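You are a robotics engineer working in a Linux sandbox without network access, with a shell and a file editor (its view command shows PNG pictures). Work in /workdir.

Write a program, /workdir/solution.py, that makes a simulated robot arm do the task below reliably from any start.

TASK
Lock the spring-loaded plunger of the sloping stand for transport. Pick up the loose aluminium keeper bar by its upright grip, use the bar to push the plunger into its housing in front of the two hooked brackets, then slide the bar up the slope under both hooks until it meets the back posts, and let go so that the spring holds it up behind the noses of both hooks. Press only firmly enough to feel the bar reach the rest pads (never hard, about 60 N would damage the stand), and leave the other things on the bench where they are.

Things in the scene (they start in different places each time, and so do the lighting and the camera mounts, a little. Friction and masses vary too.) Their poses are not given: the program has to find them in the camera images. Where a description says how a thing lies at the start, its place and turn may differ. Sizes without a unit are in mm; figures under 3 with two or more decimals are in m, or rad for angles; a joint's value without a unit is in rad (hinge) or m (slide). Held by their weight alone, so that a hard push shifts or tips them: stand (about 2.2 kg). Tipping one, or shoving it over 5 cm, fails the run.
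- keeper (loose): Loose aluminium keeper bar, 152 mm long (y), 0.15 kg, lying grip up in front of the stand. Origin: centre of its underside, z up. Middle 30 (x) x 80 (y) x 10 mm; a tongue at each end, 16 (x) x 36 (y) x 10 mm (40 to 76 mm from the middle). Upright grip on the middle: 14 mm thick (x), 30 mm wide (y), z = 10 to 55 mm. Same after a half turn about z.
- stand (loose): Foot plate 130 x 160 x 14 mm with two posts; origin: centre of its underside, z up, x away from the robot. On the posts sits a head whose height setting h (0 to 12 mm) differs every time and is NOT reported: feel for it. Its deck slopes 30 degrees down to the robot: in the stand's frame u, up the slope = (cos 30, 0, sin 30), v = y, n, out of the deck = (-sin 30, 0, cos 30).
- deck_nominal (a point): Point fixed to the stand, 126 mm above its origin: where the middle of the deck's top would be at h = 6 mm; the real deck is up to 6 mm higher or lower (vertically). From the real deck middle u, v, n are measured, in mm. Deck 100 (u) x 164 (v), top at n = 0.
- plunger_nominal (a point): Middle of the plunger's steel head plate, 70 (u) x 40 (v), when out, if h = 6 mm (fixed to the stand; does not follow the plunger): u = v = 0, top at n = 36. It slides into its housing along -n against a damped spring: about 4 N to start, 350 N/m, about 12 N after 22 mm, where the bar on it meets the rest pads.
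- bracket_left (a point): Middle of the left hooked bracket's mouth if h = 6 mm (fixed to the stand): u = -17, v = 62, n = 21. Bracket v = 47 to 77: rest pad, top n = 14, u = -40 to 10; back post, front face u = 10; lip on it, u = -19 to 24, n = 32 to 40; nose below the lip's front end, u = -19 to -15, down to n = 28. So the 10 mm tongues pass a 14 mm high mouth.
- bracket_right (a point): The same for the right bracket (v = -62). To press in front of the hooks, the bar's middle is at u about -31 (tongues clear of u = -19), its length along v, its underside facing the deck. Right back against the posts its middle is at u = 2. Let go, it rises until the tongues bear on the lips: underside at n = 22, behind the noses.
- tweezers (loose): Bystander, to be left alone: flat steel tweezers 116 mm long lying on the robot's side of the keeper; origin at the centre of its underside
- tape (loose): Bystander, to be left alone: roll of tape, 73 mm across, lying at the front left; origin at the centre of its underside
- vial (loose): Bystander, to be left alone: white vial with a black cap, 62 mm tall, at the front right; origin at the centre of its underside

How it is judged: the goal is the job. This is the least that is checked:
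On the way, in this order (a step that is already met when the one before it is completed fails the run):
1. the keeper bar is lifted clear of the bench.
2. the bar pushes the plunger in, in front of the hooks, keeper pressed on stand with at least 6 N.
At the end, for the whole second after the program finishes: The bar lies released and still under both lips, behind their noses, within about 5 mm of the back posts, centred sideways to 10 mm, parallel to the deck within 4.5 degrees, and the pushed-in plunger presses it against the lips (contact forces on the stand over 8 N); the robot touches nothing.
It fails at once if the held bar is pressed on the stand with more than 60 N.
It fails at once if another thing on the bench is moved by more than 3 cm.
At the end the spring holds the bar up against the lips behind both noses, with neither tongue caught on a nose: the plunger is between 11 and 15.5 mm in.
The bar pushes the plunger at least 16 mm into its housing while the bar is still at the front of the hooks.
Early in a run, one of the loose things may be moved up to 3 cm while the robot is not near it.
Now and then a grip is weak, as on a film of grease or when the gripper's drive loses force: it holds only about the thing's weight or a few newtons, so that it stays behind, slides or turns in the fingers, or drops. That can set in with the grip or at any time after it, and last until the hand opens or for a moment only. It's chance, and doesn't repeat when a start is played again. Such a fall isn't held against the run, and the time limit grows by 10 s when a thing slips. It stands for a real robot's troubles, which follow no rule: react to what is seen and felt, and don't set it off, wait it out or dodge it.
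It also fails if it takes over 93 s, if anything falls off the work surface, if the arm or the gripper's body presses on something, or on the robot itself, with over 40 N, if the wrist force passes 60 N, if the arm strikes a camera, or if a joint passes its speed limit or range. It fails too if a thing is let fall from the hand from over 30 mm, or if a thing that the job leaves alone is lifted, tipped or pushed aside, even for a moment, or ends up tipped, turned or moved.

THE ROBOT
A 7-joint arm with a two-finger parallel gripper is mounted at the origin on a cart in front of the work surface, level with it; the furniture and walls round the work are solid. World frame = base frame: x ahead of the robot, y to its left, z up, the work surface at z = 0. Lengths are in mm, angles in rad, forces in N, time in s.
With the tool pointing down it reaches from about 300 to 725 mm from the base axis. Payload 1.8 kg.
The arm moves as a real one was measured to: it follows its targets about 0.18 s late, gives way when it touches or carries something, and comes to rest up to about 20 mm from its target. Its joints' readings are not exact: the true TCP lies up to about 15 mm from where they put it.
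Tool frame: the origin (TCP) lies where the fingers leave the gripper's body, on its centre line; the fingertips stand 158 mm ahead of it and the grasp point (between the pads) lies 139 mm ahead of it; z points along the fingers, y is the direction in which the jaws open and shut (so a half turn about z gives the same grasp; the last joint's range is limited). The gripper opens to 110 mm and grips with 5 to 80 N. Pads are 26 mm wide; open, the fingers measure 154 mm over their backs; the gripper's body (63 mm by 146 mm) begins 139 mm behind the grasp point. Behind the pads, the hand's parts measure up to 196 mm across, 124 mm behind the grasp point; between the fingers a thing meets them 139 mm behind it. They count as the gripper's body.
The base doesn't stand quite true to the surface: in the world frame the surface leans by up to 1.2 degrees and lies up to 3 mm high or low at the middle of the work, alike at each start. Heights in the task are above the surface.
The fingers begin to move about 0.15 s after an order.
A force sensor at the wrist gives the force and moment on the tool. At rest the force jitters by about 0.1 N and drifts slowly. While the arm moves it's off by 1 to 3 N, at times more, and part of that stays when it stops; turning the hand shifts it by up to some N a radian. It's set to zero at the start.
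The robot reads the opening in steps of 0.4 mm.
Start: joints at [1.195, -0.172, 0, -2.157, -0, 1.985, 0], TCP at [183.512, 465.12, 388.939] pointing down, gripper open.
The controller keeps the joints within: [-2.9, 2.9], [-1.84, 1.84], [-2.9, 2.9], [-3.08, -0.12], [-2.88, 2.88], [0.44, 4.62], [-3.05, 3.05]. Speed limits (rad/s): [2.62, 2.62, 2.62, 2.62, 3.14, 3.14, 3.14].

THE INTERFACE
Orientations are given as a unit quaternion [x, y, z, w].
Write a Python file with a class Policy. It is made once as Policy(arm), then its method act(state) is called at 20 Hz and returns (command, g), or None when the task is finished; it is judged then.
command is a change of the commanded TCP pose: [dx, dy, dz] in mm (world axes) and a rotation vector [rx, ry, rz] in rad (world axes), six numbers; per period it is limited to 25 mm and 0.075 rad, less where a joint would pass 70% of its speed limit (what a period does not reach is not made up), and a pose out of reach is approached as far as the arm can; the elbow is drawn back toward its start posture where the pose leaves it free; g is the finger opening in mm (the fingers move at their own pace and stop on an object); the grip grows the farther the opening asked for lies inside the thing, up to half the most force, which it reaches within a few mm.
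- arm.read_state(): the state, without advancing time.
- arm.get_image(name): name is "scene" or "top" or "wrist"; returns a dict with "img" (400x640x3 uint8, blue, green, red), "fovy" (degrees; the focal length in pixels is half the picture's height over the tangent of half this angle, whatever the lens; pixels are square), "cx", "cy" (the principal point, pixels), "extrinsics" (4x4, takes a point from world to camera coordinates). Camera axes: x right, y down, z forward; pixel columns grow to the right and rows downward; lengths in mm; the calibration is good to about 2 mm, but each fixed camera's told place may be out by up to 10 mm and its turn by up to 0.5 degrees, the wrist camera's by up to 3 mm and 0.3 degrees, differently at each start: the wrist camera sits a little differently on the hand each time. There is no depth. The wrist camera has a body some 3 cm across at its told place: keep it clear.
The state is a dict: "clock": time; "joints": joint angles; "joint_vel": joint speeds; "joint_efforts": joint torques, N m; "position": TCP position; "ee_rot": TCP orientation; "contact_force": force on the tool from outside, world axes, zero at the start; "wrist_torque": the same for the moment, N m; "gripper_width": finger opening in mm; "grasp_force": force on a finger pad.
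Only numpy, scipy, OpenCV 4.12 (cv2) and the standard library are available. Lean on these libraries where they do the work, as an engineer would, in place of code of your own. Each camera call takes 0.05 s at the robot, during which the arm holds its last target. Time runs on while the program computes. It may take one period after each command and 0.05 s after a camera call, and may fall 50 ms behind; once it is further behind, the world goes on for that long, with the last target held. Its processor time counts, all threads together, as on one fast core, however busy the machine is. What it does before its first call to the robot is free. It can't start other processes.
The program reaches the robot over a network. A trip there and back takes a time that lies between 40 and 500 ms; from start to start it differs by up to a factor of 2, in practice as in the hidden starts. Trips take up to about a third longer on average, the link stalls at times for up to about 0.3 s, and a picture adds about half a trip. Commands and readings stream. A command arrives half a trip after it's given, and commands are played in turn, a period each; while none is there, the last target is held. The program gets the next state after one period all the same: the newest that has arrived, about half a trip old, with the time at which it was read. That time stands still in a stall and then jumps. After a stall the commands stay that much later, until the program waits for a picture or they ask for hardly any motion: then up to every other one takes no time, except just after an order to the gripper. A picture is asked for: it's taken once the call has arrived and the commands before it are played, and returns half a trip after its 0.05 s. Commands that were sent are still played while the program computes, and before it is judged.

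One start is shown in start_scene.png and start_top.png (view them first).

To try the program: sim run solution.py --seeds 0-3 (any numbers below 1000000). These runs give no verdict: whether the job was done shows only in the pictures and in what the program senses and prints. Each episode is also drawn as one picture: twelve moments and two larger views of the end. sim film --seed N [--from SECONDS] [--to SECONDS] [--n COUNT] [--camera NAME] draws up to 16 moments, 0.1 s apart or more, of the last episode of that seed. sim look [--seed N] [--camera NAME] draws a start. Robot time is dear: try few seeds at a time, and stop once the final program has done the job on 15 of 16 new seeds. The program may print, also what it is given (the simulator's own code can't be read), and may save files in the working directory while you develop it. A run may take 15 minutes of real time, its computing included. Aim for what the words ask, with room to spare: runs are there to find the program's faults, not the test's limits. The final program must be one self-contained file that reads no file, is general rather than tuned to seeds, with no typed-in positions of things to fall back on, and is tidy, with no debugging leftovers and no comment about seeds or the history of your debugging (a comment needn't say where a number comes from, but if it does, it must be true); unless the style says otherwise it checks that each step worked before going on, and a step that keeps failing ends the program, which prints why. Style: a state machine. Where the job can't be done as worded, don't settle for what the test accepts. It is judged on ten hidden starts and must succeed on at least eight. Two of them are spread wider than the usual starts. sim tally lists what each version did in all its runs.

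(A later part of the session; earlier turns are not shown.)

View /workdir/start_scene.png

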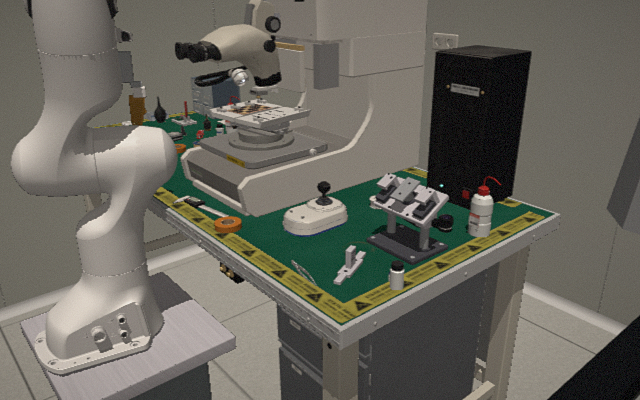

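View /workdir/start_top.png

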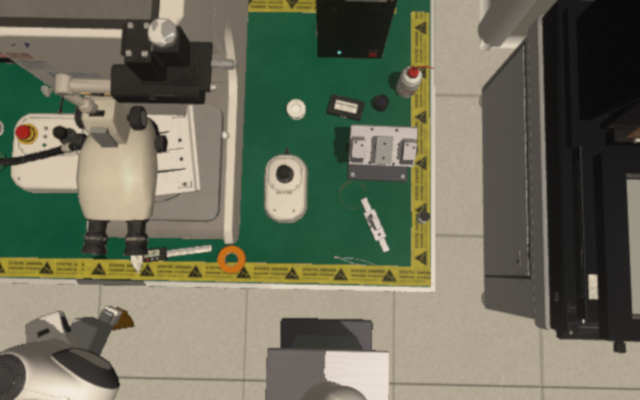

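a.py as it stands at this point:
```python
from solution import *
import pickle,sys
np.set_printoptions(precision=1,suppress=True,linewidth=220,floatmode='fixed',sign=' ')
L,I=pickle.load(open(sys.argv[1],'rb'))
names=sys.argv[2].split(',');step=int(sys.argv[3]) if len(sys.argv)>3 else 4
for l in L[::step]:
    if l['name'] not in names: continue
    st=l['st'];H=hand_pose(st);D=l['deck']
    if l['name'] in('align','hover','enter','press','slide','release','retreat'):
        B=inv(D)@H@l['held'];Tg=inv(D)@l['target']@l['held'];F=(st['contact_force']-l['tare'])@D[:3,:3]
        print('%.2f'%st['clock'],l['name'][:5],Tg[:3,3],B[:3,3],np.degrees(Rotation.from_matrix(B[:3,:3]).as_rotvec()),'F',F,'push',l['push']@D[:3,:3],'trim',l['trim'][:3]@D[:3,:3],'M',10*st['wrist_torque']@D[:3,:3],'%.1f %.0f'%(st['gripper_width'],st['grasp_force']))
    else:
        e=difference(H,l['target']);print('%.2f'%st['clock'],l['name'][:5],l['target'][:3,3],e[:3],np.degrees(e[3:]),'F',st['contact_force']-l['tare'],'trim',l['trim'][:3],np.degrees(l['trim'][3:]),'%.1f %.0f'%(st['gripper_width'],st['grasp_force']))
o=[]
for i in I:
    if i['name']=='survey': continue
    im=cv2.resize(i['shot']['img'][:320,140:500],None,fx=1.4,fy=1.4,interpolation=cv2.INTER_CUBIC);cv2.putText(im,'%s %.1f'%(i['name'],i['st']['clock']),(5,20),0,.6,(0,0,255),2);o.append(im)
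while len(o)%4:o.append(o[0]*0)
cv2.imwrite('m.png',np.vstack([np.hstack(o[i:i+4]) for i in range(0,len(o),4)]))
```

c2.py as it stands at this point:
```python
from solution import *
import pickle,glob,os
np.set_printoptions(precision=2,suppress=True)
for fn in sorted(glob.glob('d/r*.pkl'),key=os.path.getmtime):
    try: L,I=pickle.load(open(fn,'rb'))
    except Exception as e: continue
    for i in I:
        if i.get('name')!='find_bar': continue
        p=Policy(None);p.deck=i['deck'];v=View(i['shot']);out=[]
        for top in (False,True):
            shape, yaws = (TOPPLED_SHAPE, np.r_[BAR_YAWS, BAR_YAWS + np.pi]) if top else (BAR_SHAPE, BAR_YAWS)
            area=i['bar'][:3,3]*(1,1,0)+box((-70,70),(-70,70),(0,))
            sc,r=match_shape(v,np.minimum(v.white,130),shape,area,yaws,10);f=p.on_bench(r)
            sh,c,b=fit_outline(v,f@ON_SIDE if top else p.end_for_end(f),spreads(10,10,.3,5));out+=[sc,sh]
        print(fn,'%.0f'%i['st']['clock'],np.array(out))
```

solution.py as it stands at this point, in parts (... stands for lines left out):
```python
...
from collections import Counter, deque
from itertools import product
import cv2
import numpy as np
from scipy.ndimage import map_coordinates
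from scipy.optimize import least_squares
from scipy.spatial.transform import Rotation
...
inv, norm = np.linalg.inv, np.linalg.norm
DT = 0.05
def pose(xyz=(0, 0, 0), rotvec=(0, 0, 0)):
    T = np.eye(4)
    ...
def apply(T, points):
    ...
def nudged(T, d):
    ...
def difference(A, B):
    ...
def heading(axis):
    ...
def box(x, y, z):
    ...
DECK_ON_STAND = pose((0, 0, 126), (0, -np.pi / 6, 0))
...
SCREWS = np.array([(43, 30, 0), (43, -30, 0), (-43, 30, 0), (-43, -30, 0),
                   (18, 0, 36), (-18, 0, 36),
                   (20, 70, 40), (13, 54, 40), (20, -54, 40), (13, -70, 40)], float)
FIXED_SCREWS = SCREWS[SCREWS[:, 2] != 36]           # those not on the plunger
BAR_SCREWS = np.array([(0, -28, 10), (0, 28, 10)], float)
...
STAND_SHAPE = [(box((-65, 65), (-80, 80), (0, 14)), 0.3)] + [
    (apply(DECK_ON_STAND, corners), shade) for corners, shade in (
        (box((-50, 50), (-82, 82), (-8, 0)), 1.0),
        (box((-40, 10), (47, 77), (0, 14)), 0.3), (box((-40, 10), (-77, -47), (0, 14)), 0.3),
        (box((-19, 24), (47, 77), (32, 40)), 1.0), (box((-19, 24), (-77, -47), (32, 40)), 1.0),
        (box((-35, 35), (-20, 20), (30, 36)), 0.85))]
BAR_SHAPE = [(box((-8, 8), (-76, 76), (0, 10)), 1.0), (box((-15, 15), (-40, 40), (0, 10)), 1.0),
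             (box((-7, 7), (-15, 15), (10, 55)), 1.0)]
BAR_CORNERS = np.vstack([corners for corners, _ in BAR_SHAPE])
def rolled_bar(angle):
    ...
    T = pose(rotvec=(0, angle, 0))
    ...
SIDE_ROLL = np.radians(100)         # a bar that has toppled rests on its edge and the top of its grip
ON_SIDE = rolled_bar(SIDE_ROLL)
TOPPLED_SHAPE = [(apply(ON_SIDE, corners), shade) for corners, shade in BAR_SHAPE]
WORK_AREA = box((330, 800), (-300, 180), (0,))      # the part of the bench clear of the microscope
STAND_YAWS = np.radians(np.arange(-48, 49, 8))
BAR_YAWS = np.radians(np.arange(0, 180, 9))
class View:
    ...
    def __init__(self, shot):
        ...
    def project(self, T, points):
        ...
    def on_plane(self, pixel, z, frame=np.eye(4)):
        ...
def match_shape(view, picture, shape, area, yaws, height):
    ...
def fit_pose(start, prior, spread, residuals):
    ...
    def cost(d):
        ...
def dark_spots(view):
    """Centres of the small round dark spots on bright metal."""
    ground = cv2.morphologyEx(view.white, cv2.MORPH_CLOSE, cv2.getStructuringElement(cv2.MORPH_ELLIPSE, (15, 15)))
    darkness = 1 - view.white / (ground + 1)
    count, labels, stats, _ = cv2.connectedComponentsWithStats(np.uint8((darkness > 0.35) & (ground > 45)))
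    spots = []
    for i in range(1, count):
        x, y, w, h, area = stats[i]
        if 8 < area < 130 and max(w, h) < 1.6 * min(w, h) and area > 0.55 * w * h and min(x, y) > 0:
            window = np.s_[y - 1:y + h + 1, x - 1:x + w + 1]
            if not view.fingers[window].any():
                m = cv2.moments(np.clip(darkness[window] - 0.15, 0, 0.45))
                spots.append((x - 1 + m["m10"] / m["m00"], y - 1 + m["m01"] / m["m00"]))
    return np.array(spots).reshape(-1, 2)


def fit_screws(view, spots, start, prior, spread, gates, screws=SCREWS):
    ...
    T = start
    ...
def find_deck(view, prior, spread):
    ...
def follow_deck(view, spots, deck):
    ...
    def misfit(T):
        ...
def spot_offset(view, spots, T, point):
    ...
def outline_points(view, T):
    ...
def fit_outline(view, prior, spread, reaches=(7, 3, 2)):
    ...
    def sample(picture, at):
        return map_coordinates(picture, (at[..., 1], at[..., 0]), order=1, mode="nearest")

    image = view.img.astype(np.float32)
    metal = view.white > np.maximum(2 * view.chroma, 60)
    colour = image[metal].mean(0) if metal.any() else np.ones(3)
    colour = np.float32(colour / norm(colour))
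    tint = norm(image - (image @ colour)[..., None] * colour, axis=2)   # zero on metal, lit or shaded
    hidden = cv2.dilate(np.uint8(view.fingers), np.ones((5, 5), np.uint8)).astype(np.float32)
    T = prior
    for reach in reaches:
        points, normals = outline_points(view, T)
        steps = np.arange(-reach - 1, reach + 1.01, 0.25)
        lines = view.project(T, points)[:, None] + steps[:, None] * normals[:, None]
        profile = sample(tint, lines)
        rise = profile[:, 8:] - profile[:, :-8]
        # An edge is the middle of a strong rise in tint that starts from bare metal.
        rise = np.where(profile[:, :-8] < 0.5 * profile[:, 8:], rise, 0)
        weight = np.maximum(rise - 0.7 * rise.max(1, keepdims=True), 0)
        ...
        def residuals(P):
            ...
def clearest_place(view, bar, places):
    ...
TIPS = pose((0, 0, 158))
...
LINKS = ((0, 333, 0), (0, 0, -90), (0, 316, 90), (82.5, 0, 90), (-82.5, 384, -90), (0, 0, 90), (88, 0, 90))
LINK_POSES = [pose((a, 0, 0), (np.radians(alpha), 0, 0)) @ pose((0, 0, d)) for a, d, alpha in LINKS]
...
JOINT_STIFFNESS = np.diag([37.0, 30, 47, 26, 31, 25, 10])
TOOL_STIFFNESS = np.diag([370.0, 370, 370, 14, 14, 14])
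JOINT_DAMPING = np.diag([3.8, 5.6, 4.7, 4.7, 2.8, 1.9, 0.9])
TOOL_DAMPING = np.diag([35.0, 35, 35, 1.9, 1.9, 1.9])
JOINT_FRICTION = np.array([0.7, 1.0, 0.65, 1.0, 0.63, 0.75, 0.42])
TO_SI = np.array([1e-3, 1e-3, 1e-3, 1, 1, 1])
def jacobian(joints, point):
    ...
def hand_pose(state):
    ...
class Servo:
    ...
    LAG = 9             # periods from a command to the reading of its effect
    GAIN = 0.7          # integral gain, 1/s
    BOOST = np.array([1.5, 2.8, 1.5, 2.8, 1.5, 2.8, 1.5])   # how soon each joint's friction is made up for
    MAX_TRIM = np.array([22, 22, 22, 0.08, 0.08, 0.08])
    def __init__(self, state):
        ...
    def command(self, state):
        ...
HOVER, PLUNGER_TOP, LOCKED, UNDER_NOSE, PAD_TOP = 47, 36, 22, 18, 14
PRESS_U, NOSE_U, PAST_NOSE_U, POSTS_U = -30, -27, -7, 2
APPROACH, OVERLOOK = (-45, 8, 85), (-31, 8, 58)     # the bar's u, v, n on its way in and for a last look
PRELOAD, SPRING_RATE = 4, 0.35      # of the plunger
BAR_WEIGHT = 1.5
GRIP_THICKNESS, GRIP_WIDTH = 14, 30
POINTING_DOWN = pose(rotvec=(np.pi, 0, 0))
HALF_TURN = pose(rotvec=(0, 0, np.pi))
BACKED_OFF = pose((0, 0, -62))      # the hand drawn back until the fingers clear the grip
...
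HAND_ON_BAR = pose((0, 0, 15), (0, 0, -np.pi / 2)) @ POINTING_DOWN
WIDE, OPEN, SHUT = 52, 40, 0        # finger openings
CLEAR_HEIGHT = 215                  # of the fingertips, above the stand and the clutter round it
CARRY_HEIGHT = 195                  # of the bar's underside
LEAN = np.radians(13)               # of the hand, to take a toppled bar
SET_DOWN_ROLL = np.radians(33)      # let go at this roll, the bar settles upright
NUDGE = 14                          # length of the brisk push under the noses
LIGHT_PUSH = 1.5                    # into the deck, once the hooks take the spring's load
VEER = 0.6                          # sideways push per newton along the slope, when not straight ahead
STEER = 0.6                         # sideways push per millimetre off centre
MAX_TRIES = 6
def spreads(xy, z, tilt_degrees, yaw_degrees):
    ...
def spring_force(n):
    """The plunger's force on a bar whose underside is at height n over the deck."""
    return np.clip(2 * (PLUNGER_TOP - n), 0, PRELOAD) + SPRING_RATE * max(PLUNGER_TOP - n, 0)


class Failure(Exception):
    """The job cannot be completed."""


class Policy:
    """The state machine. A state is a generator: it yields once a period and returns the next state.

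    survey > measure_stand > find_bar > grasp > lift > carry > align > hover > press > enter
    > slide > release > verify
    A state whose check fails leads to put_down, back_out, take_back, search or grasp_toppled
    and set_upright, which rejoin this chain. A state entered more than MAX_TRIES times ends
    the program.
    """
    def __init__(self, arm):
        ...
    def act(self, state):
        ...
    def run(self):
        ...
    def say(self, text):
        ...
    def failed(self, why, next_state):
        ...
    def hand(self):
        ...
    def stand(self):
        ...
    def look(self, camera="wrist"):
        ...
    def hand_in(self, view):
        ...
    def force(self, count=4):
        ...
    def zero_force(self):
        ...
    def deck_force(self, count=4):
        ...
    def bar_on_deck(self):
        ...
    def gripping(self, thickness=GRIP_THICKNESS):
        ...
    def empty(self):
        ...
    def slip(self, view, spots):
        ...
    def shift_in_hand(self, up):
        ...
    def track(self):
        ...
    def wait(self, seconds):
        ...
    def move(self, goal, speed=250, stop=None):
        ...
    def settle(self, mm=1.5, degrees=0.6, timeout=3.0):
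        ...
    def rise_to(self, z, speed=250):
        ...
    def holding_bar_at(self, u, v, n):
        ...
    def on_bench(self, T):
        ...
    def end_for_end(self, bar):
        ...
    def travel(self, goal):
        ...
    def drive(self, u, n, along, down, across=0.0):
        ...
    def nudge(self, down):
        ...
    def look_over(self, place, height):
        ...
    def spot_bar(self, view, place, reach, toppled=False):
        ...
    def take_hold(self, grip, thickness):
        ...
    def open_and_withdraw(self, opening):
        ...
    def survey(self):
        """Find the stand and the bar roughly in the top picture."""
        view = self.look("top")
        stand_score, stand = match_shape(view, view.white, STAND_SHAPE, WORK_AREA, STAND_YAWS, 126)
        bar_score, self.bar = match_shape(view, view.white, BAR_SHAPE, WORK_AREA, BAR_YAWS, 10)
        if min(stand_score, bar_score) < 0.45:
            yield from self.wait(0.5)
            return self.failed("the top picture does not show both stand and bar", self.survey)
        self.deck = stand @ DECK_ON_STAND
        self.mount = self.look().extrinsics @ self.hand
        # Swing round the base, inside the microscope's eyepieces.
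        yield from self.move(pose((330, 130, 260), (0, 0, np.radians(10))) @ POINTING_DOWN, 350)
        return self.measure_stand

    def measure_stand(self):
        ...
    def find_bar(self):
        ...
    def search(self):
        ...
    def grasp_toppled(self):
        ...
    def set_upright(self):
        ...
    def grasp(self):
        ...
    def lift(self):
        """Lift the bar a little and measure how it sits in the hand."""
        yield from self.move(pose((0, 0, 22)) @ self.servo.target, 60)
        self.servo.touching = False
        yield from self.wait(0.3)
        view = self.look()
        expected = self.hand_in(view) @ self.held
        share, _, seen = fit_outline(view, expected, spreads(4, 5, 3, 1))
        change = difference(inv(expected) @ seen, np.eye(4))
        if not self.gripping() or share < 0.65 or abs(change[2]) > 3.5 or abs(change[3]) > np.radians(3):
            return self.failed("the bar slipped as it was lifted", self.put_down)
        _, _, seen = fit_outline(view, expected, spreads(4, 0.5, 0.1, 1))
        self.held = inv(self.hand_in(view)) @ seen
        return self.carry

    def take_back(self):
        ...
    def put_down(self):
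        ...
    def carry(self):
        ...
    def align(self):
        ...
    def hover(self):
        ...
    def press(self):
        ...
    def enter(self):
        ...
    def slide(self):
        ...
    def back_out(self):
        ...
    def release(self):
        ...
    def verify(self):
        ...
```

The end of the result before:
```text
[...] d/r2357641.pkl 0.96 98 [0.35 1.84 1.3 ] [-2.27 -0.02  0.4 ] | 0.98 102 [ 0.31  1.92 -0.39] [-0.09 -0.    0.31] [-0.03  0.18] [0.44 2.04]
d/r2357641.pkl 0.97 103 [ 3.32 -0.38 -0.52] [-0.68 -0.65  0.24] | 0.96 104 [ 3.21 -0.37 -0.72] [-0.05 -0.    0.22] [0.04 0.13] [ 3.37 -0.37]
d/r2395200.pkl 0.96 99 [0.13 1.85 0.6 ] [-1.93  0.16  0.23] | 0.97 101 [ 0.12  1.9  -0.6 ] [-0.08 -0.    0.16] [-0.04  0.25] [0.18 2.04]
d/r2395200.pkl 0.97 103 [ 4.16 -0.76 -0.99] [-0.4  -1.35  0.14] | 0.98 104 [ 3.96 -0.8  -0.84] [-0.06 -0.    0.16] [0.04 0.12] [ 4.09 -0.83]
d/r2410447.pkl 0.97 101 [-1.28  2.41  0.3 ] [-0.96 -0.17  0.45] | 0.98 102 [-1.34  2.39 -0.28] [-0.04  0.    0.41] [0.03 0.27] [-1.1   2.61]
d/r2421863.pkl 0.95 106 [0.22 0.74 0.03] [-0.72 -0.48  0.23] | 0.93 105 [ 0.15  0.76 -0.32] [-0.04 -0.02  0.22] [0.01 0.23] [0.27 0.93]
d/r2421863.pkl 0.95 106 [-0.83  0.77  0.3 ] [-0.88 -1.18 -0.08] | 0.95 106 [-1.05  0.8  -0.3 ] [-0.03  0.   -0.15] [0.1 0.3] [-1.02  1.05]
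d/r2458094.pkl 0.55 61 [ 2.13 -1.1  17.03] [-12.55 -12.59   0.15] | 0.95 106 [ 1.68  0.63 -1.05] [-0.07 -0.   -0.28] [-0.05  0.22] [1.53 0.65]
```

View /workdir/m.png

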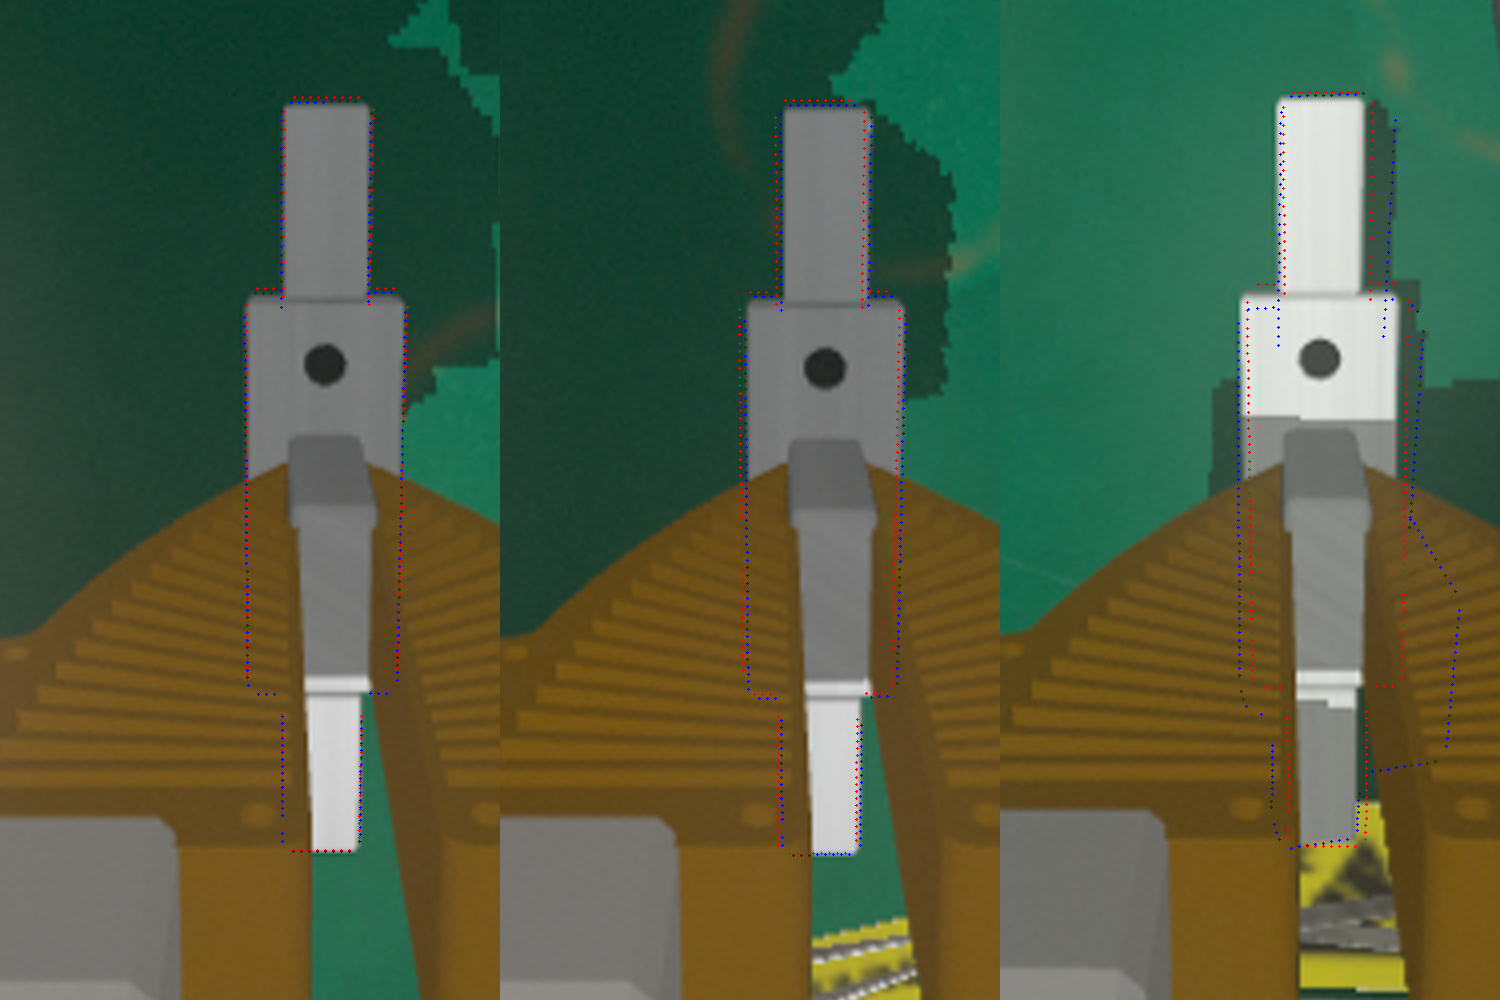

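```bash
cd /workdir && cp solution.py sol_bak4.py && python3 - <<'EOF'
s=open('solution.py').read()
def rep(a,b):
    global s
    assert s.count(a)==1,a
    s=s.replace(a,b)
rep("""        profile = sample(tint, lines)
        rise = profile[:, 8:] - profile[:, :-8]
        # An edge is the middle of a strong rise in tint that starts from bare metal.
        rise = np.where(profile[:, :-8] < 0.5 * profile[:, 8:], rise, 0)
""","""        profile, white = sample(tint, lines), sample(view.white, lines)
        rise = profile[:, 8:] - profile[:, :-8]
        # An edge is the middle of a strong rise in tint that starts from bare metal, not from a shadow.
        from_metal = (profile[:, :-8] < 0.5 * profile[:, 8:]) & (white[:, :-8] > white[:, 8:] + 6)
        rise = np.where(from_metal, rise, 0)
""")
rep("""        share, _, seen = fit_outline(view, expected, spreads(4, 5, 3, 1))
        change = difference(inv(expected) @ seen, np.eye(4))
        if not self.gripping() or share < 0.65 or abs(change[2]) > 3.5 or abs(change[3]) > np.radians(3):
            return self.failed("the bar slipped as it was lifted", self.put_down)
        _, _, seen = fit_outline(view, expected, spreads(4, 0.5, 0.1, 1))
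""","""        share, _, seen = fit_outline(view, expected, spreads(4, 0.5, 0.1, 1))
        _, _, freely = fit_outline(view, seen, spreads(4, 5, 3, 1), reaches=(2, 2))
        sag, tilt = difference(inv(expected) @ freely, np.eye(4))[2:4]
        if not self.gripping() or share < 0.6 or abs(sag) > 4 or abs(tilt) > np.radians(4):
            return self.failed("the bar slipped as it was lifted", self.put_down)
""")
rep("count, labels, stats, _ =","count, _, stats, _ =")
open('solution.py','w').write(s)
EOF
cat > c4.py <<'EOF'
import importlib,sys,pickle,glob,os
m=importlib.import_module(sys.argv[1]);globals().update(vars(m))
np.set_printoptions(precision=2,suppress=True,linewidth=200)
D=[]
for fn in sorted(glob.glob('d/r*.pkl'),key=os.path.getmtime):
    try: L,I=pickle.load(open(fn,'rb'));I[1]['name']
    except Exception as e: continue
    mount=I[1]['shot']['extrinsics']@hand_pose(I[1]['st'])
    D+=[(fn,i,mount) for i in I]
def run(i,mount,g,h):
    sh=dict(i['shot']);sh['img']=np.uint8(np.clip(sh['img']*g+h,0,255));v=View(sh);n=i['name']
    if n=='lift':
        E=inv(v.extrinsics)@mount@i['held']
        s,c,T=fit_outline(v,E,spreads(4,.5,.1,1));_,_,F=fit_outline(v,T,spreads(4,5,3,1),(2,2));d=difference(inv(E)@F,np.eye(4))
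        return s>=.6 and abs(d[2])<4 and abs(d[3])<.07,s,T,(d[2],np.degrees(d[3]))
    if n=='grasp':
        s,c,T=fit_outline(v,i['bar'],spreads(10,6,.2,5));return s>=.6 and c>=70,s,T,c
    if n=='find_bar' and i['st']['clock']<13:
        p=Policy(None);p.deck=i['deck'];p.bar=np.eye(4);ok=p.spot_bar(v,i['bar'],70);return ok,1,p.bar,0
    if n=='measure_stand':
        c,T=find_deck(v,i['deck'],spreads(30,12,1.5,8));return c>=7,c,T,0
    if n=='align':
        c,T=find_deck(v,i['deck'],spreads(15,1.5,.15,3));sl=spot_offset(v,dark_spots(v),inv(v.extrinsics)@mount@i['held'],BAR_SCREWS[0]);return c>=4 and abs(sl[0])<2.5 and -8<sl[1]<2,c,T,sl
    if n=='verify':
        c,T=find_deck(v,i['deck'],spreads(10,3,.5,3));o=np.array([spot_offset(v,dark_spots(v),T@pose((2,0,22)),s) for s in BAR_SCREWS]);return c>=5 and (abs(o)<(4,8)).all(),c,T,0
for n in sys.argv[2].split(','):
    S=[d for d in D if d[1]['name']==n];B=[run(i,mo,1.,0) for _,i,mo in S]
    for g,h in((1.,0),(.55,0),(1.35,0),(.85,25),(.6,20)):
        R=[(f,r,b) for (f,i,mo),b in zip(S,B) if b is not None for r in [run(i,mo,g,h)]]
        ok=[x for x in R if x[1][0]]
        print(n,g,h,'ok %d/%d'%(len(ok),len(R)),'min %.2f'%min(x[1][1] for x in ok),'maxshift',np.max([abs(difference(x[1][2],x[2][2])[:3]) for x in ok if x[2][0]],0),[(x[0][3:10],round(x[1][1],2),np.round(x[1][3],1)) for x in R if not x[1][0]][:4])
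        if n=='lift': print('    sag,tilt',np.min([x[1][3] for x in ok],0),np.max([x[1][3] for x in ok],0))
EOF
python3 c4.py sol_bak4 grasp,lift; echo; python3 c4.py solution grasp,lift,find_bar,measure_stand,align,verify
```

```text
grasp 1.0 0 ok 30/30 min 0.89 maxshift [0. 0. 0.] []
grasp 0.55 0 ok 30/30 min 0.87 maxshift [0.03 0.03 0.37] []
grasp 1.35 0 ok 30/30 min 0.89 maxshift [0.04 0.05 0.19] []
grasp 0.85 25 ok 30/30 min 0.90 maxshift [0.11 0.06 0.4 ] []
grasp 0.6 20 ok 30/30 min 0.90 maxshift [0.1  0.06 0.37] []
lift 1.0 0 ok 28/29 min 0.86 maxshift [0. 0. 0.] [('2221254', np.float64(0.34), array([-22. ,   0.4]))]
    sag,tilt [-0.82 -2.31] [1.3  0.21]
lift 0.55 0 ok 28/29 min 0.75 maxshift [0.09 0.04 0.1 ] [('2221254', np.float64(0.35), array([-21.8,   0.5]))]
    sag,tilt [-0.76 -2.39] [1.51 0.1 ]
lift 1.35 0 ok 28/29 min 0.86 maxshift [0.06 0.02 0.12] [('2221254', np.float64(0.35), array([-21.9,   0.6]))]
    sag,tilt [-0.97 -2.45] [1.55 0.22]
lift 0.85 25 ok 28/29 min 0.82 maxshift [0.02 0.05 0.11] [('2221254', np.float64(0.35), array([-21.9,   0.5]))]
    sag,tilt [-0.86 -2.23] [1.22 0.15]
lift 0.6 20 ok 28/29 min 0.73 maxshift [0.03 0.04 0.12] [('2221254', np.float64(0.34), array([-22. ,   0.6]))]
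    sag,tilt [-0.85 -2.28] [1.25 0.24]

grasp 1.0 0 ok 30/30 min 0.89 maxshift [0. 0. 0.] []
grasp 0.55 0 ok 30/30 min 0.89 maxshift [0.03 0.03 0.36] []
grasp 1.35 0 ok 30/30 min 0.90 maxshift [0.04 0.05 0.19] []
grasp 0.85 25 ok 30/30 min 0.90 maxshift [0.11 0.06 0.39] []
grasp 0.6 20 ok 30/30 min 0.90 maxshift [0.09 0.06 0.31] []
lift 1.0 0 ok 28/29 min 0.87 maxshift [0. 0. 0.] [('2221254', np.float64(0.29), array([-22. ,   0.7]))]
    sag,tilt [-0.82 -2.31] [1.3  0.21]
lift 0.55 0 ok 28/29 min 0.76 maxshift [0.06 0.04 0.14] [('2221254', np.float64(0.28), array([-21.9,   0.8]))]
    sag,tilt [-0.76 -2.36] [1.51 0.1 ]
lift 1.35 0 ok 28/29 min 0.87 maxshift [0.03 0.02 0.12] [('2221254', np.float64(0.25), array([-24.1,   2.2]))]
    sag,tilt [-0.97 -2.45] [1.55 0.22]
lift 0.85 25 ok 28/29 min 0.85 maxshift [0.02 0.05 0.11] [('2221254', np.float64(0.26), array([-24.3,   2. ]))]
    sag,tilt [-0.86 -2.23] [1.22 0.15]
lift 0.6 20 ok 28/29 min 0.74 maxshift [0.03 0.04 0.12] [('2221254', np.float64(0.26), array([-22.1,   0.9]))]
    sag,tilt [-0.85 -2.28] [1.25 0.24]
find_bar 1.0 0 ok 25/25 min 1.00 maxshift [0. 0. 0.] []
find_bar 0.55 0 ok 25/25 min 1.00 maxshift [0.24 0.09 1.02] []
find_bar 1.35 0 ok 25/25 min 1.00 maxshift [0.13 0.04 0.66] []
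find_bar 0.85 25 ok 25/25 min 1.00 maxshift [0.02 0.02 0.2 ] []
find_bar 0.6 20 ok 25/25 min 1.00 maxshift [0.04 0.01 0.21] []
measure_stand 1.0 0 ok 25/25 min 9.00 maxshift [0. 0. 0.] []
measure_stand 0.55 0 ok 25/25 min 9.00 maxshift [0.01 0.   0.01] []
measure_stand 1.35 0 ok 25/25 min 9.00 maxshift [0.05 0.08 0.1 ] []
measure_stand 0.85 25 ok 25/25 min 9.00 maxshift [0.04 0.05 0.09] []
measure_stand 0.6 20 ok 25/25 min 9.00 maxshift [0.04 0.05 0.09] []
align 1.0 0 ok 23/23 min 5.00 maxshift [0. 0. 0.] []
align 0.55 0 ok 23/23 min 5.00 maxshift [0.01 0.01 0.01] []
align 1.35 0 ok 23/23 min 5.00 maxshift [0.68 0.07 0.65] []
align 0.85 25 ok 23/23 min 5.00 maxshift [0.66 0.3  0.61] []
align 0.6 20 ok 23/23 min 5.00 maxshift [0.66 0.29 0.61] []
verify 1.0 0 ok 17/17 min 8.00 maxshift [0. 0. 0.] []
verify 0.55 0 ok 17/17 min 8.00 maxshift [0.01 0.   0.01] []
verify 1.35 0 ok 17/17 min 8.00 maxshift [0.08 0.07 0.16] []
verify 0.85 25 ok 17/17 min 8.00 maxshift [0.08 0.04 0.08] []
verify 0.6 20 ok 17/17 min 8.00 maxshift [0.1  0.04 0.08] []
```

```bash
cd /workdir && python3 c2.py | awk '$2>13' | head -30; cat > f.sh <<'EOF'
sim run solution.py --seeds $1 | grep -vE " s  (survey|measure_stand|find_bar|grasp|lift|carry|align|hover|press|enter|slide|release|verify)$|printed"
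EOF
md5sum solution.py; sh f.sh 108; sh f.sh 110-114
```

```text
d/r2312356.pkl 27 [0.6  0.34 0.94 1.  ]
d/r2312356.pkl 50 [0.6  0.39 0.92 0.98]
d/r2312356.pkl 66 [0.61 0.34 0.94 0.98]
d/r2312356.pkl 87 [0.6  0.38 0.93 0.98]
d/r2339203.pkl 26 [0.51 0.42 0.8  0.98]
d/r2339203.pkl 46 [0.54 0.42 0.81 1.  ]
d/r2339203.pkl 65 [0.53 0.4  0.83 0.99]
d/r2339203.pkl 85 [0.52 0.37 0.82 0.98]
d/r2357641.pkl 27 [0.59 0.37 0.95 1.  ]
d/r2357641.pkl 51 [0.58 0.33 0.89 0.98]
d/r2357641.pkl 78 [0.93 0.95 0.49 0.22]
d/r2395200.pkl 20 [0.95 1.   0.5  0.24]
d/r2395200.pkl 38 [0.95 0.99 0.54 0.2 ]
d/r2410447.pkl 26 [0.47 0.32 0.78 0.62]
d/r2410447.pkl 32 [0.46 0.37 0.78 0.62]
d/r2410447.pkl 36 [0.47 0.34 0.79 0.61]
d/r2410447.pkl 42 [0.47 0.3  0.79 0.6 ]
d/r2410447.pkl 47 [0.48 0.33 0.78 0.63]
d/r2421863.pkl 27 [0.57 0.42 0.89 0.94]
d/r2421863.pkl 53 [0.93 0.93 0.51 0.23]
a4ea873cdba51b66444b0d2d2a55d165  solution.py
seed 108: ran (38.65 s, 0.42 s of it while the program computed)
  peaks (forces smoothed over 0.04 s; joint_speed as a share of its limit): {'wrist_N': 12.77, 'joint_speed': 0.25}
     26.9 s  plunger felt at n = 35.4 mm
     29.4 s  rest pads felt at n = 13.9 mm with 13.1 N
     30.4 s  entered to u = -5.9, v = -1.2, n = 22.3 mm
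     31.6 s  slid to u = 2.0, v = 0.7, n = 22.6 mm
     37.2 s  locked: the bar is 0.1 mm from the posts and 0.8 mm off centre
seed 108 drawn, picture: /workdir/pics/film_41_108.png
1 run
seed 110: ran (34.99 s, 0.52 s of it while the program computed)
  peaks (forces smoothed over 0.04 s; joint_speed as a share of its limit): {'wrist_N': 13.42, 'joint_speed': 0.45}
     23.4 s  plunger felt at n = 34.8 mm
     26.1 s  rest pads felt at n = 14.3 mm with 13.5 N
     26.9 s  entered to u = -5.9, v = -1.7, n = 22.6 mm
     28.9 s  slid to u = 2.0, v = -0.6, n = 22.9 mm
     33.6 s  locked: the bar is 0.0 mm from the posts and -0.2 mm off centre
seed 111: ran (40.5 s, 0.47 s of it while the program computed)
  peaks (forces smoothed over 0.04 s; joint_speed as a share of its limit): {'wrist_N': 11.12, 'joint_speed': 0.37}
     27.2 s  plunger felt at n = 34.2 mm
     30.7 s  rest pads felt at n = 12.4 mm with 11.2 N
     31.6 s  entered to u = -4.5, v = 4.0, n = 20.5 mm
     33.5 s  slid to u = 1.8, v = 1.4, n = 21.0 mm
     39.1 s  locked: the bar is 0.3 mm from the posts and 1.4 mm off centre
seed 112: ran (38.06 s, 0.55 s of it while the program computed)
  peaks (forces smoothed over 0.04 s; joint_speed as a share of its limit): {'wrist_N': 10.94, 'joint_speed': 0.4}
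     26.1 s  plunger felt at n = 36.0 mm
     28.8 s  rest pads felt at n = 13.2 mm with 11.6 N
     29.8 s  entered to u = -7.3, v = -0.9, n = 19.9 mm
     31.3 s  slid to u = 2.1, v = -0.5, n = 22.6 mm
     36.6 s  locked: the bar is 0.1 mm from the posts and -0.3 mm off centre
seed 113: ran (40.18 s, 0.41 s of it while the program computed)
  peaks (forces smoothed over 0.04 s; joint_speed as a share of its limit): {'wrist_N': 13.46, 'joint_speed': 0.28}
     27.6 s  plunger felt at n = 34.7 mm
     30.2 s  rest pads felt at n = 14.9 mm with 12.4 N
     31.2 s  entered to u = -9.5, v = -1.5, n = 19.6 mm
     33.4 s  slid to u = 1.9, v = -2.1, n = 23.7 mm
     38.7 s  locked: the bar is 0.2 mm from the posts and -1.7 mm off centre
seed 114: ran (36.18 s, 0.61 s of it while the program computed)
  peaks (forces smoothed over 0.04 s; joint_speed as a share of its limit): {'wrist_N': 11.55, 'joint_speed': 0.4}
     25.3 s  plunger felt at n = 34.1 mm
     28.0 s  rest pads felt at n = 14.7 mm with 12.0 N
     29.0 s  entered to u = -5.1, v = -1.9, n = 23.3 mm
     30.1 s  slid to u = 2.1, v = 1.0, n = 23.8 mm
     34.8 s  locked: the bar is 0.1 mm from the posts and 1.5 mm off centre
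seed 110 drawn, picture: /workdir/pics/film_46_110.png
seed 111 drawn, picture: /workdir/pics/film_46_111.png
seed 112 drawn, picture: /workdir/pics/film_46_112.png
seed 113 drawn, picture: /workdir/pics/film_46_113.png
seed 114 drawn, picture: /workdir/pics/film_46_114.png
5 run
```

```bash
cd /workdir && sh f.sh 115-120
```

```text
seed 115: ran (37.48 s, 0.29 s of it while the program computed)
  peaks (forces smoothed over 0.04 s; joint_speed as a share of its limit): {'wrist_N': 11.98, 'joint_speed': 0.48}
     25.2 s  plunger felt at n = 34.5 mm
     28.1 s  rest pads felt at n = 12.1 mm with 11.9 N
     29.2 s  entered to u = -4.5, v = -0.6, n = 20.1 mm
     30.6 s  slid to u = 1.9, v = 1.3, n = 20.6 mm
     36.0 s  locked: the bar is 0.2 mm from the posts and 1.2 mm off centre
seed 116: ran (35.76 s, 0.71 s of it while the program computed)
  peaks (forces smoothed over 0.04 s; joint_speed as a share of its limit): {'wrist_N': 13.13, 'joint_speed': 0.28}
     23.7 s  plunger felt at n = 34.6 mm
     26.9 s  rest pads felt at n = 14.4 mm with 12.9 N
     27.7 s  entered to u = -7.5, v = -0.6, n = 19.3 mm
     29.2 s  slid to u = 2.1, v = -0.5, n = 23.2 mm
     34.4 s  locked: the bar is 0.0 mm from the posts and -0.1 mm off centre
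seed 117: ran (40.22 s, 0.58 s of it while the program computed)
  peaks (forces smoothed over 0.04 s; joint_speed as a share of its limit): {'wrist_N': 12.72, 'joint_speed': 0.33}
     24.5 s  the bar has slid 3 mm down the fingers
     28.1 s  plunger felt at n = 35.7 mm
     30.5 s  rest pads felt at n = 13.7 mm with 12.5 N
     31.6 s  entered to u = -4.6, v = -0.2, n = 21.9 mm
     33.0 s  slid to u = 2.1, v = 0.3, n = 22.5 mm
     38.7 s  locked: the bar is 0.1 mm from the posts and 0.4 mm off centre
seed 118: ran (38.68 s, 0.4 s of it while the program computed)
  peaks (forces smoothed over 0.04 s; joint_speed as a share of its limit): {'wrist_N': 11.76, 'joint_speed': 0.28}
     27.1 s  plunger felt at n = 35.5 mm
     29.7 s  rest pads felt at n = 13.8 mm with 12.9 N
     30.6 s  entered to u = -4.6, v = 0.6, n = 22.1 mm
     31.8 s  slid to u = 1.9, v = 0.2, n = 22.6 mm
     37.2 s  locked: the bar is 0.1 mm from the posts and 0.3 mm off centre
seed 119: ran (41.45 s, 0.48 s of it while the program computed)
  peaks (forces smoothed over 0.04 s; joint_speed as a share of its limit): {'wrist_N': 10.63, 'joint_speed': 0.35}
     29.3 s  plunger felt at n = 36.0 mm
     31.9 s  rest pads felt at n = 13.1 mm with 11.6 N
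     32.9 s  entered to u = -13.9, v = 0.7, n = 19.1 mm
     34.7 s  slid to u = 2.1, v = -3.1, n = 22.9 mm
     40.0 s  locked: the bar is 0.1 mm from the posts and -2.8 mm off centre
seed 120: ran (38.42 s, 0.49 s of it while the program computed)
  peaks (forces smoothed over 0.04 s; joint_speed as a share of its limit): {'wrist_N': 12.28, 'joint_speed': 0.41}
     26.1 s  plunger felt at n = 34.2 mm
     29.7 s  rest pads felt at n = 13.1 mm with 12.4 N
     30.7 s  entered to u = -8.9, v = 2.2, n = 19.7 mm
     31.6 s  slid to u = 2.1, v = -0.9, n = 23.7 mm
     37.0 s  locked: the bar is 0.1 mm from the posts and -0.4 mm off centre
seed 115 drawn, picture: /workdir/pics/film_52_115.png
seed 116 drawn, picture: /workdir/pics/film_52_116.png
seed 117 drawn, picture: /workdir/pics/film_52_117.png
seed 118 drawn, picture: /workdir/pics/film_52_118.png
seed 119 drawn, picture: /workdir/pics/film_52_119.png
seed 120 drawn, picture: /workdir/pics/film_52_120.png
6 run
```

```bash
cd /workdir && sh f.sh 121-125; sim tally | tail -12; md5sum solution.py; python3 - <<'EOF'
import cv2,glob,numpy as np
o=[]
for s in range(110,126):
    im=cv2.imread(glob.glob('/workdir/pics/film_*_%d.png'%s)[0])[675:,:600][10:260,180:430]
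    im=cv2.resize(im,None,fx=1.3,fy=1.3,interpolation=cv2.INTER_CUBIC);cv2.putText(im,str(s),(4,20),0,.6,(0,0,255),2);o.append(im)
cv2.imwrite('/workdir/m.png',np.vstack([np.hstack(o[i:i+4]) for i in range(0,16,4)]))
EOF
```

View /workdir/m.png

```text
seed 121: ran (41.01 s, 0.53 s of it while the program computed)
  peaks (forces smoothed over 0.04 s; joint_speed as a share of its limit): {'wrist_N': 13.3, 'joint_speed': 0.46}
     29.1 s  plunger felt at n = 35.9 mm
     31.5 s  rest pads felt at n = 13.8 mm with 12.7 N
     32.6 s  entered to u = -4.4, v = -0.8, n = 21.9 mm
     34.0 s  slid to u = 1.8, v = -0.5, n = 22.5 mm
     39.5 s  locked: the bar is 0.0 mm from the posts and -0.2 mm off centre
seed 122: ran (35.8 s, 0.45 s of it while the program computed)
  peaks (forces smoothed over 0.04 s; joint_speed as a share of its limit): {'wrist_N': 10.87, 'joint_speed': 0.53}
     24.2 s  plunger felt at n = 34.5 mm
     27.4 s  rest pads felt at n = 13.2 mm with 11.7 N
     28.3 s  entered to u = -9.2, v = 0.0, n = 19.2 mm
     29.3 s  slid to u = 2.1, v = 0.2, n = 23.3 mm
     34.4 s  locked: the bar is 0.1 mm from the posts and 0.7 mm off centre
seed 123: ran (44.88 s, 0.57 s of it while the program computed)
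  peaks (forces smoothed over 0.04 s; joint_speed as a share of its limit): {'wrist_N': 10.8, 'joint_speed': 0.36}
     33.3 s  plunger felt at n = 35.3 mm
     35.8 s  rest pads felt at n = 13.1 mm with 11.3 N
     36.9 s  entered to u = -8.9, v = -0.3, n = 18.5 mm
     38.3 s  slid to u = 2.0, v = -0.4, n = 22.9 mm
     43.4 s  locked: the bar is 0.3 mm from the posts and 0.0 mm off centre
seed 124: ran (37.92 s, 0.6 s of it while the program computed)
  peaks (forces smoothed over 0.04 s; joint_speed as a share of its limit): {'wrist_N': 11.97, 'joint_speed': 0.35}
     26.1 s  plunger felt at n = 34.6 mm
     29.8 s  rest pads felt at n = 13.2 mm with 12.6 N
     30.7 s  entered to u = -9.5, v = 0.0, n = 19.4 mm
     31.8 s  slid to u = 2.1, v = -1.0, n = 23.4 mm
     36.5 s  locked: the bar is 0.0 mm from the posts and -0.6 mm off centre
seed 125: ran (43.95 s, 0.57 s of it while the program computed)
  peaks (forces smoothed over 0.04 s; joint_speed as a share of its limit): {'wrist_N': 11.28, 'joint_speed': 0.37}
     31.5 s  plunger felt at n = 35.9 mm
     34.0 s  rest pads felt at n = 13.0 mm with 11.9 N
     35.1 s  entered to u = -12.3, v = -0.0, n = 18.5 mm
     36.9 s  slid to u = 2.1, v = -2.2, n = 22.4 mm
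     42.5 s  locked: the bar is 0.0 mm from the posts and -2.0 mm off centre
seed 121 drawn, picture: /workdir/pics/film_57_121.png
seed 122 drawn, picture: /workdir/pics/film_57_122.png
seed 123 drawn, picture: /workdir/pics/film_57_123.png
seed 124 drawn, picture: /workdir/pics/film_57_124.png
seed 125 drawn, picture: /workdir/pics/film_57_125.png
5 run
version 8, dev.py: 1 runs, on seeds 16; peak wrist force 10 N, highest fall 0 mm, largest shift of a thing to be left alone 0 mm
version 9, dev.py: 1 runs, on seeds 12; peak wrist force 3 N, highest fall 167 mm, largest shift of a thing to be left alone 0 mm
version 10, dev.py: 1 runs, on seeds 10; peak wrist force 3 N, highest fall 97 mm, largest shift of a thing to be left alone 0 mm
version 11, dev.py: 1 runs, on seeds 12; peak wrist force 5 N, highest fall 167 mm, largest shift of a thing to be left alone 0 mm
version 12, dev.py: 1 runs, on seeds 10; peak wrist force 6 N, highest fall 119 mm, largest shift of a thing to be left alone 0 mm
version 13, dev.py: 1 runs, on seeds 12; peak wrist force 12 N, highest fall 141 mm, largest shift of a thing to be left alone 0 mm
version 14, dev.py: 1 runs, on seeds 10; peak wrist force 25 N, highest fall 108 mm, largest shift of a thing to be left alone 0 mm
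version 15, dev.py: 2 runs, on seeds 10-11; peak wrist force 11 N, highest fall 162 mm, largest shift of a thing to be left alone 12 mm
version 16, dev.py: 1 runs, on seeds 14; peak wrist force 13 N, highest fall 160 mm, largest shift of a thing to be left alone 0 mm
version 17, solution.py: 10 runs, on seeds 100-109; peak wrist force 14 N, highest fall 0 mm, largest shift of a thing to be left alone 0 mm
version 18, dev.py: 1 runs, on seeds 108; peak wrist force 5 N, highest fall 0 mm, largest shift of a thing to be left alone 0 mm
version 19, solution.py as it stands: 17 runs, on seeds 108,110-125; peak wrist force 14 N, highest fall 0 mm, largest shift of a thing to be left alone 0 mm
a4ea873cdba51b66444b0d2d2a55d165  solution.py
```

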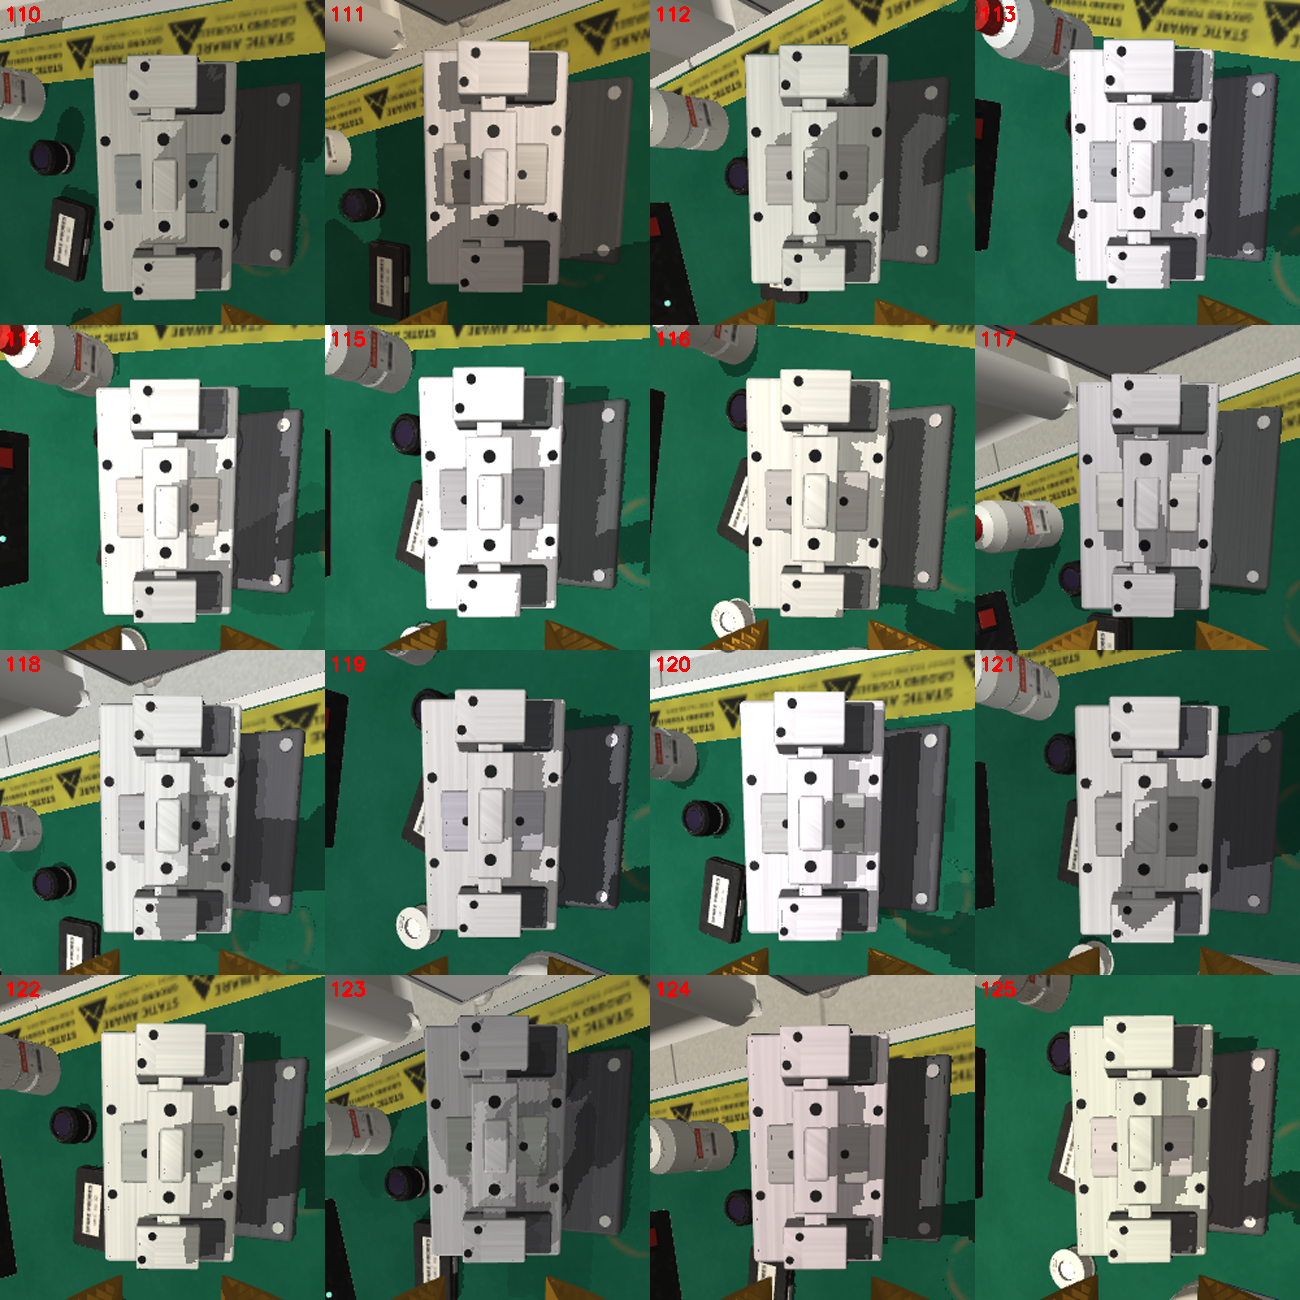

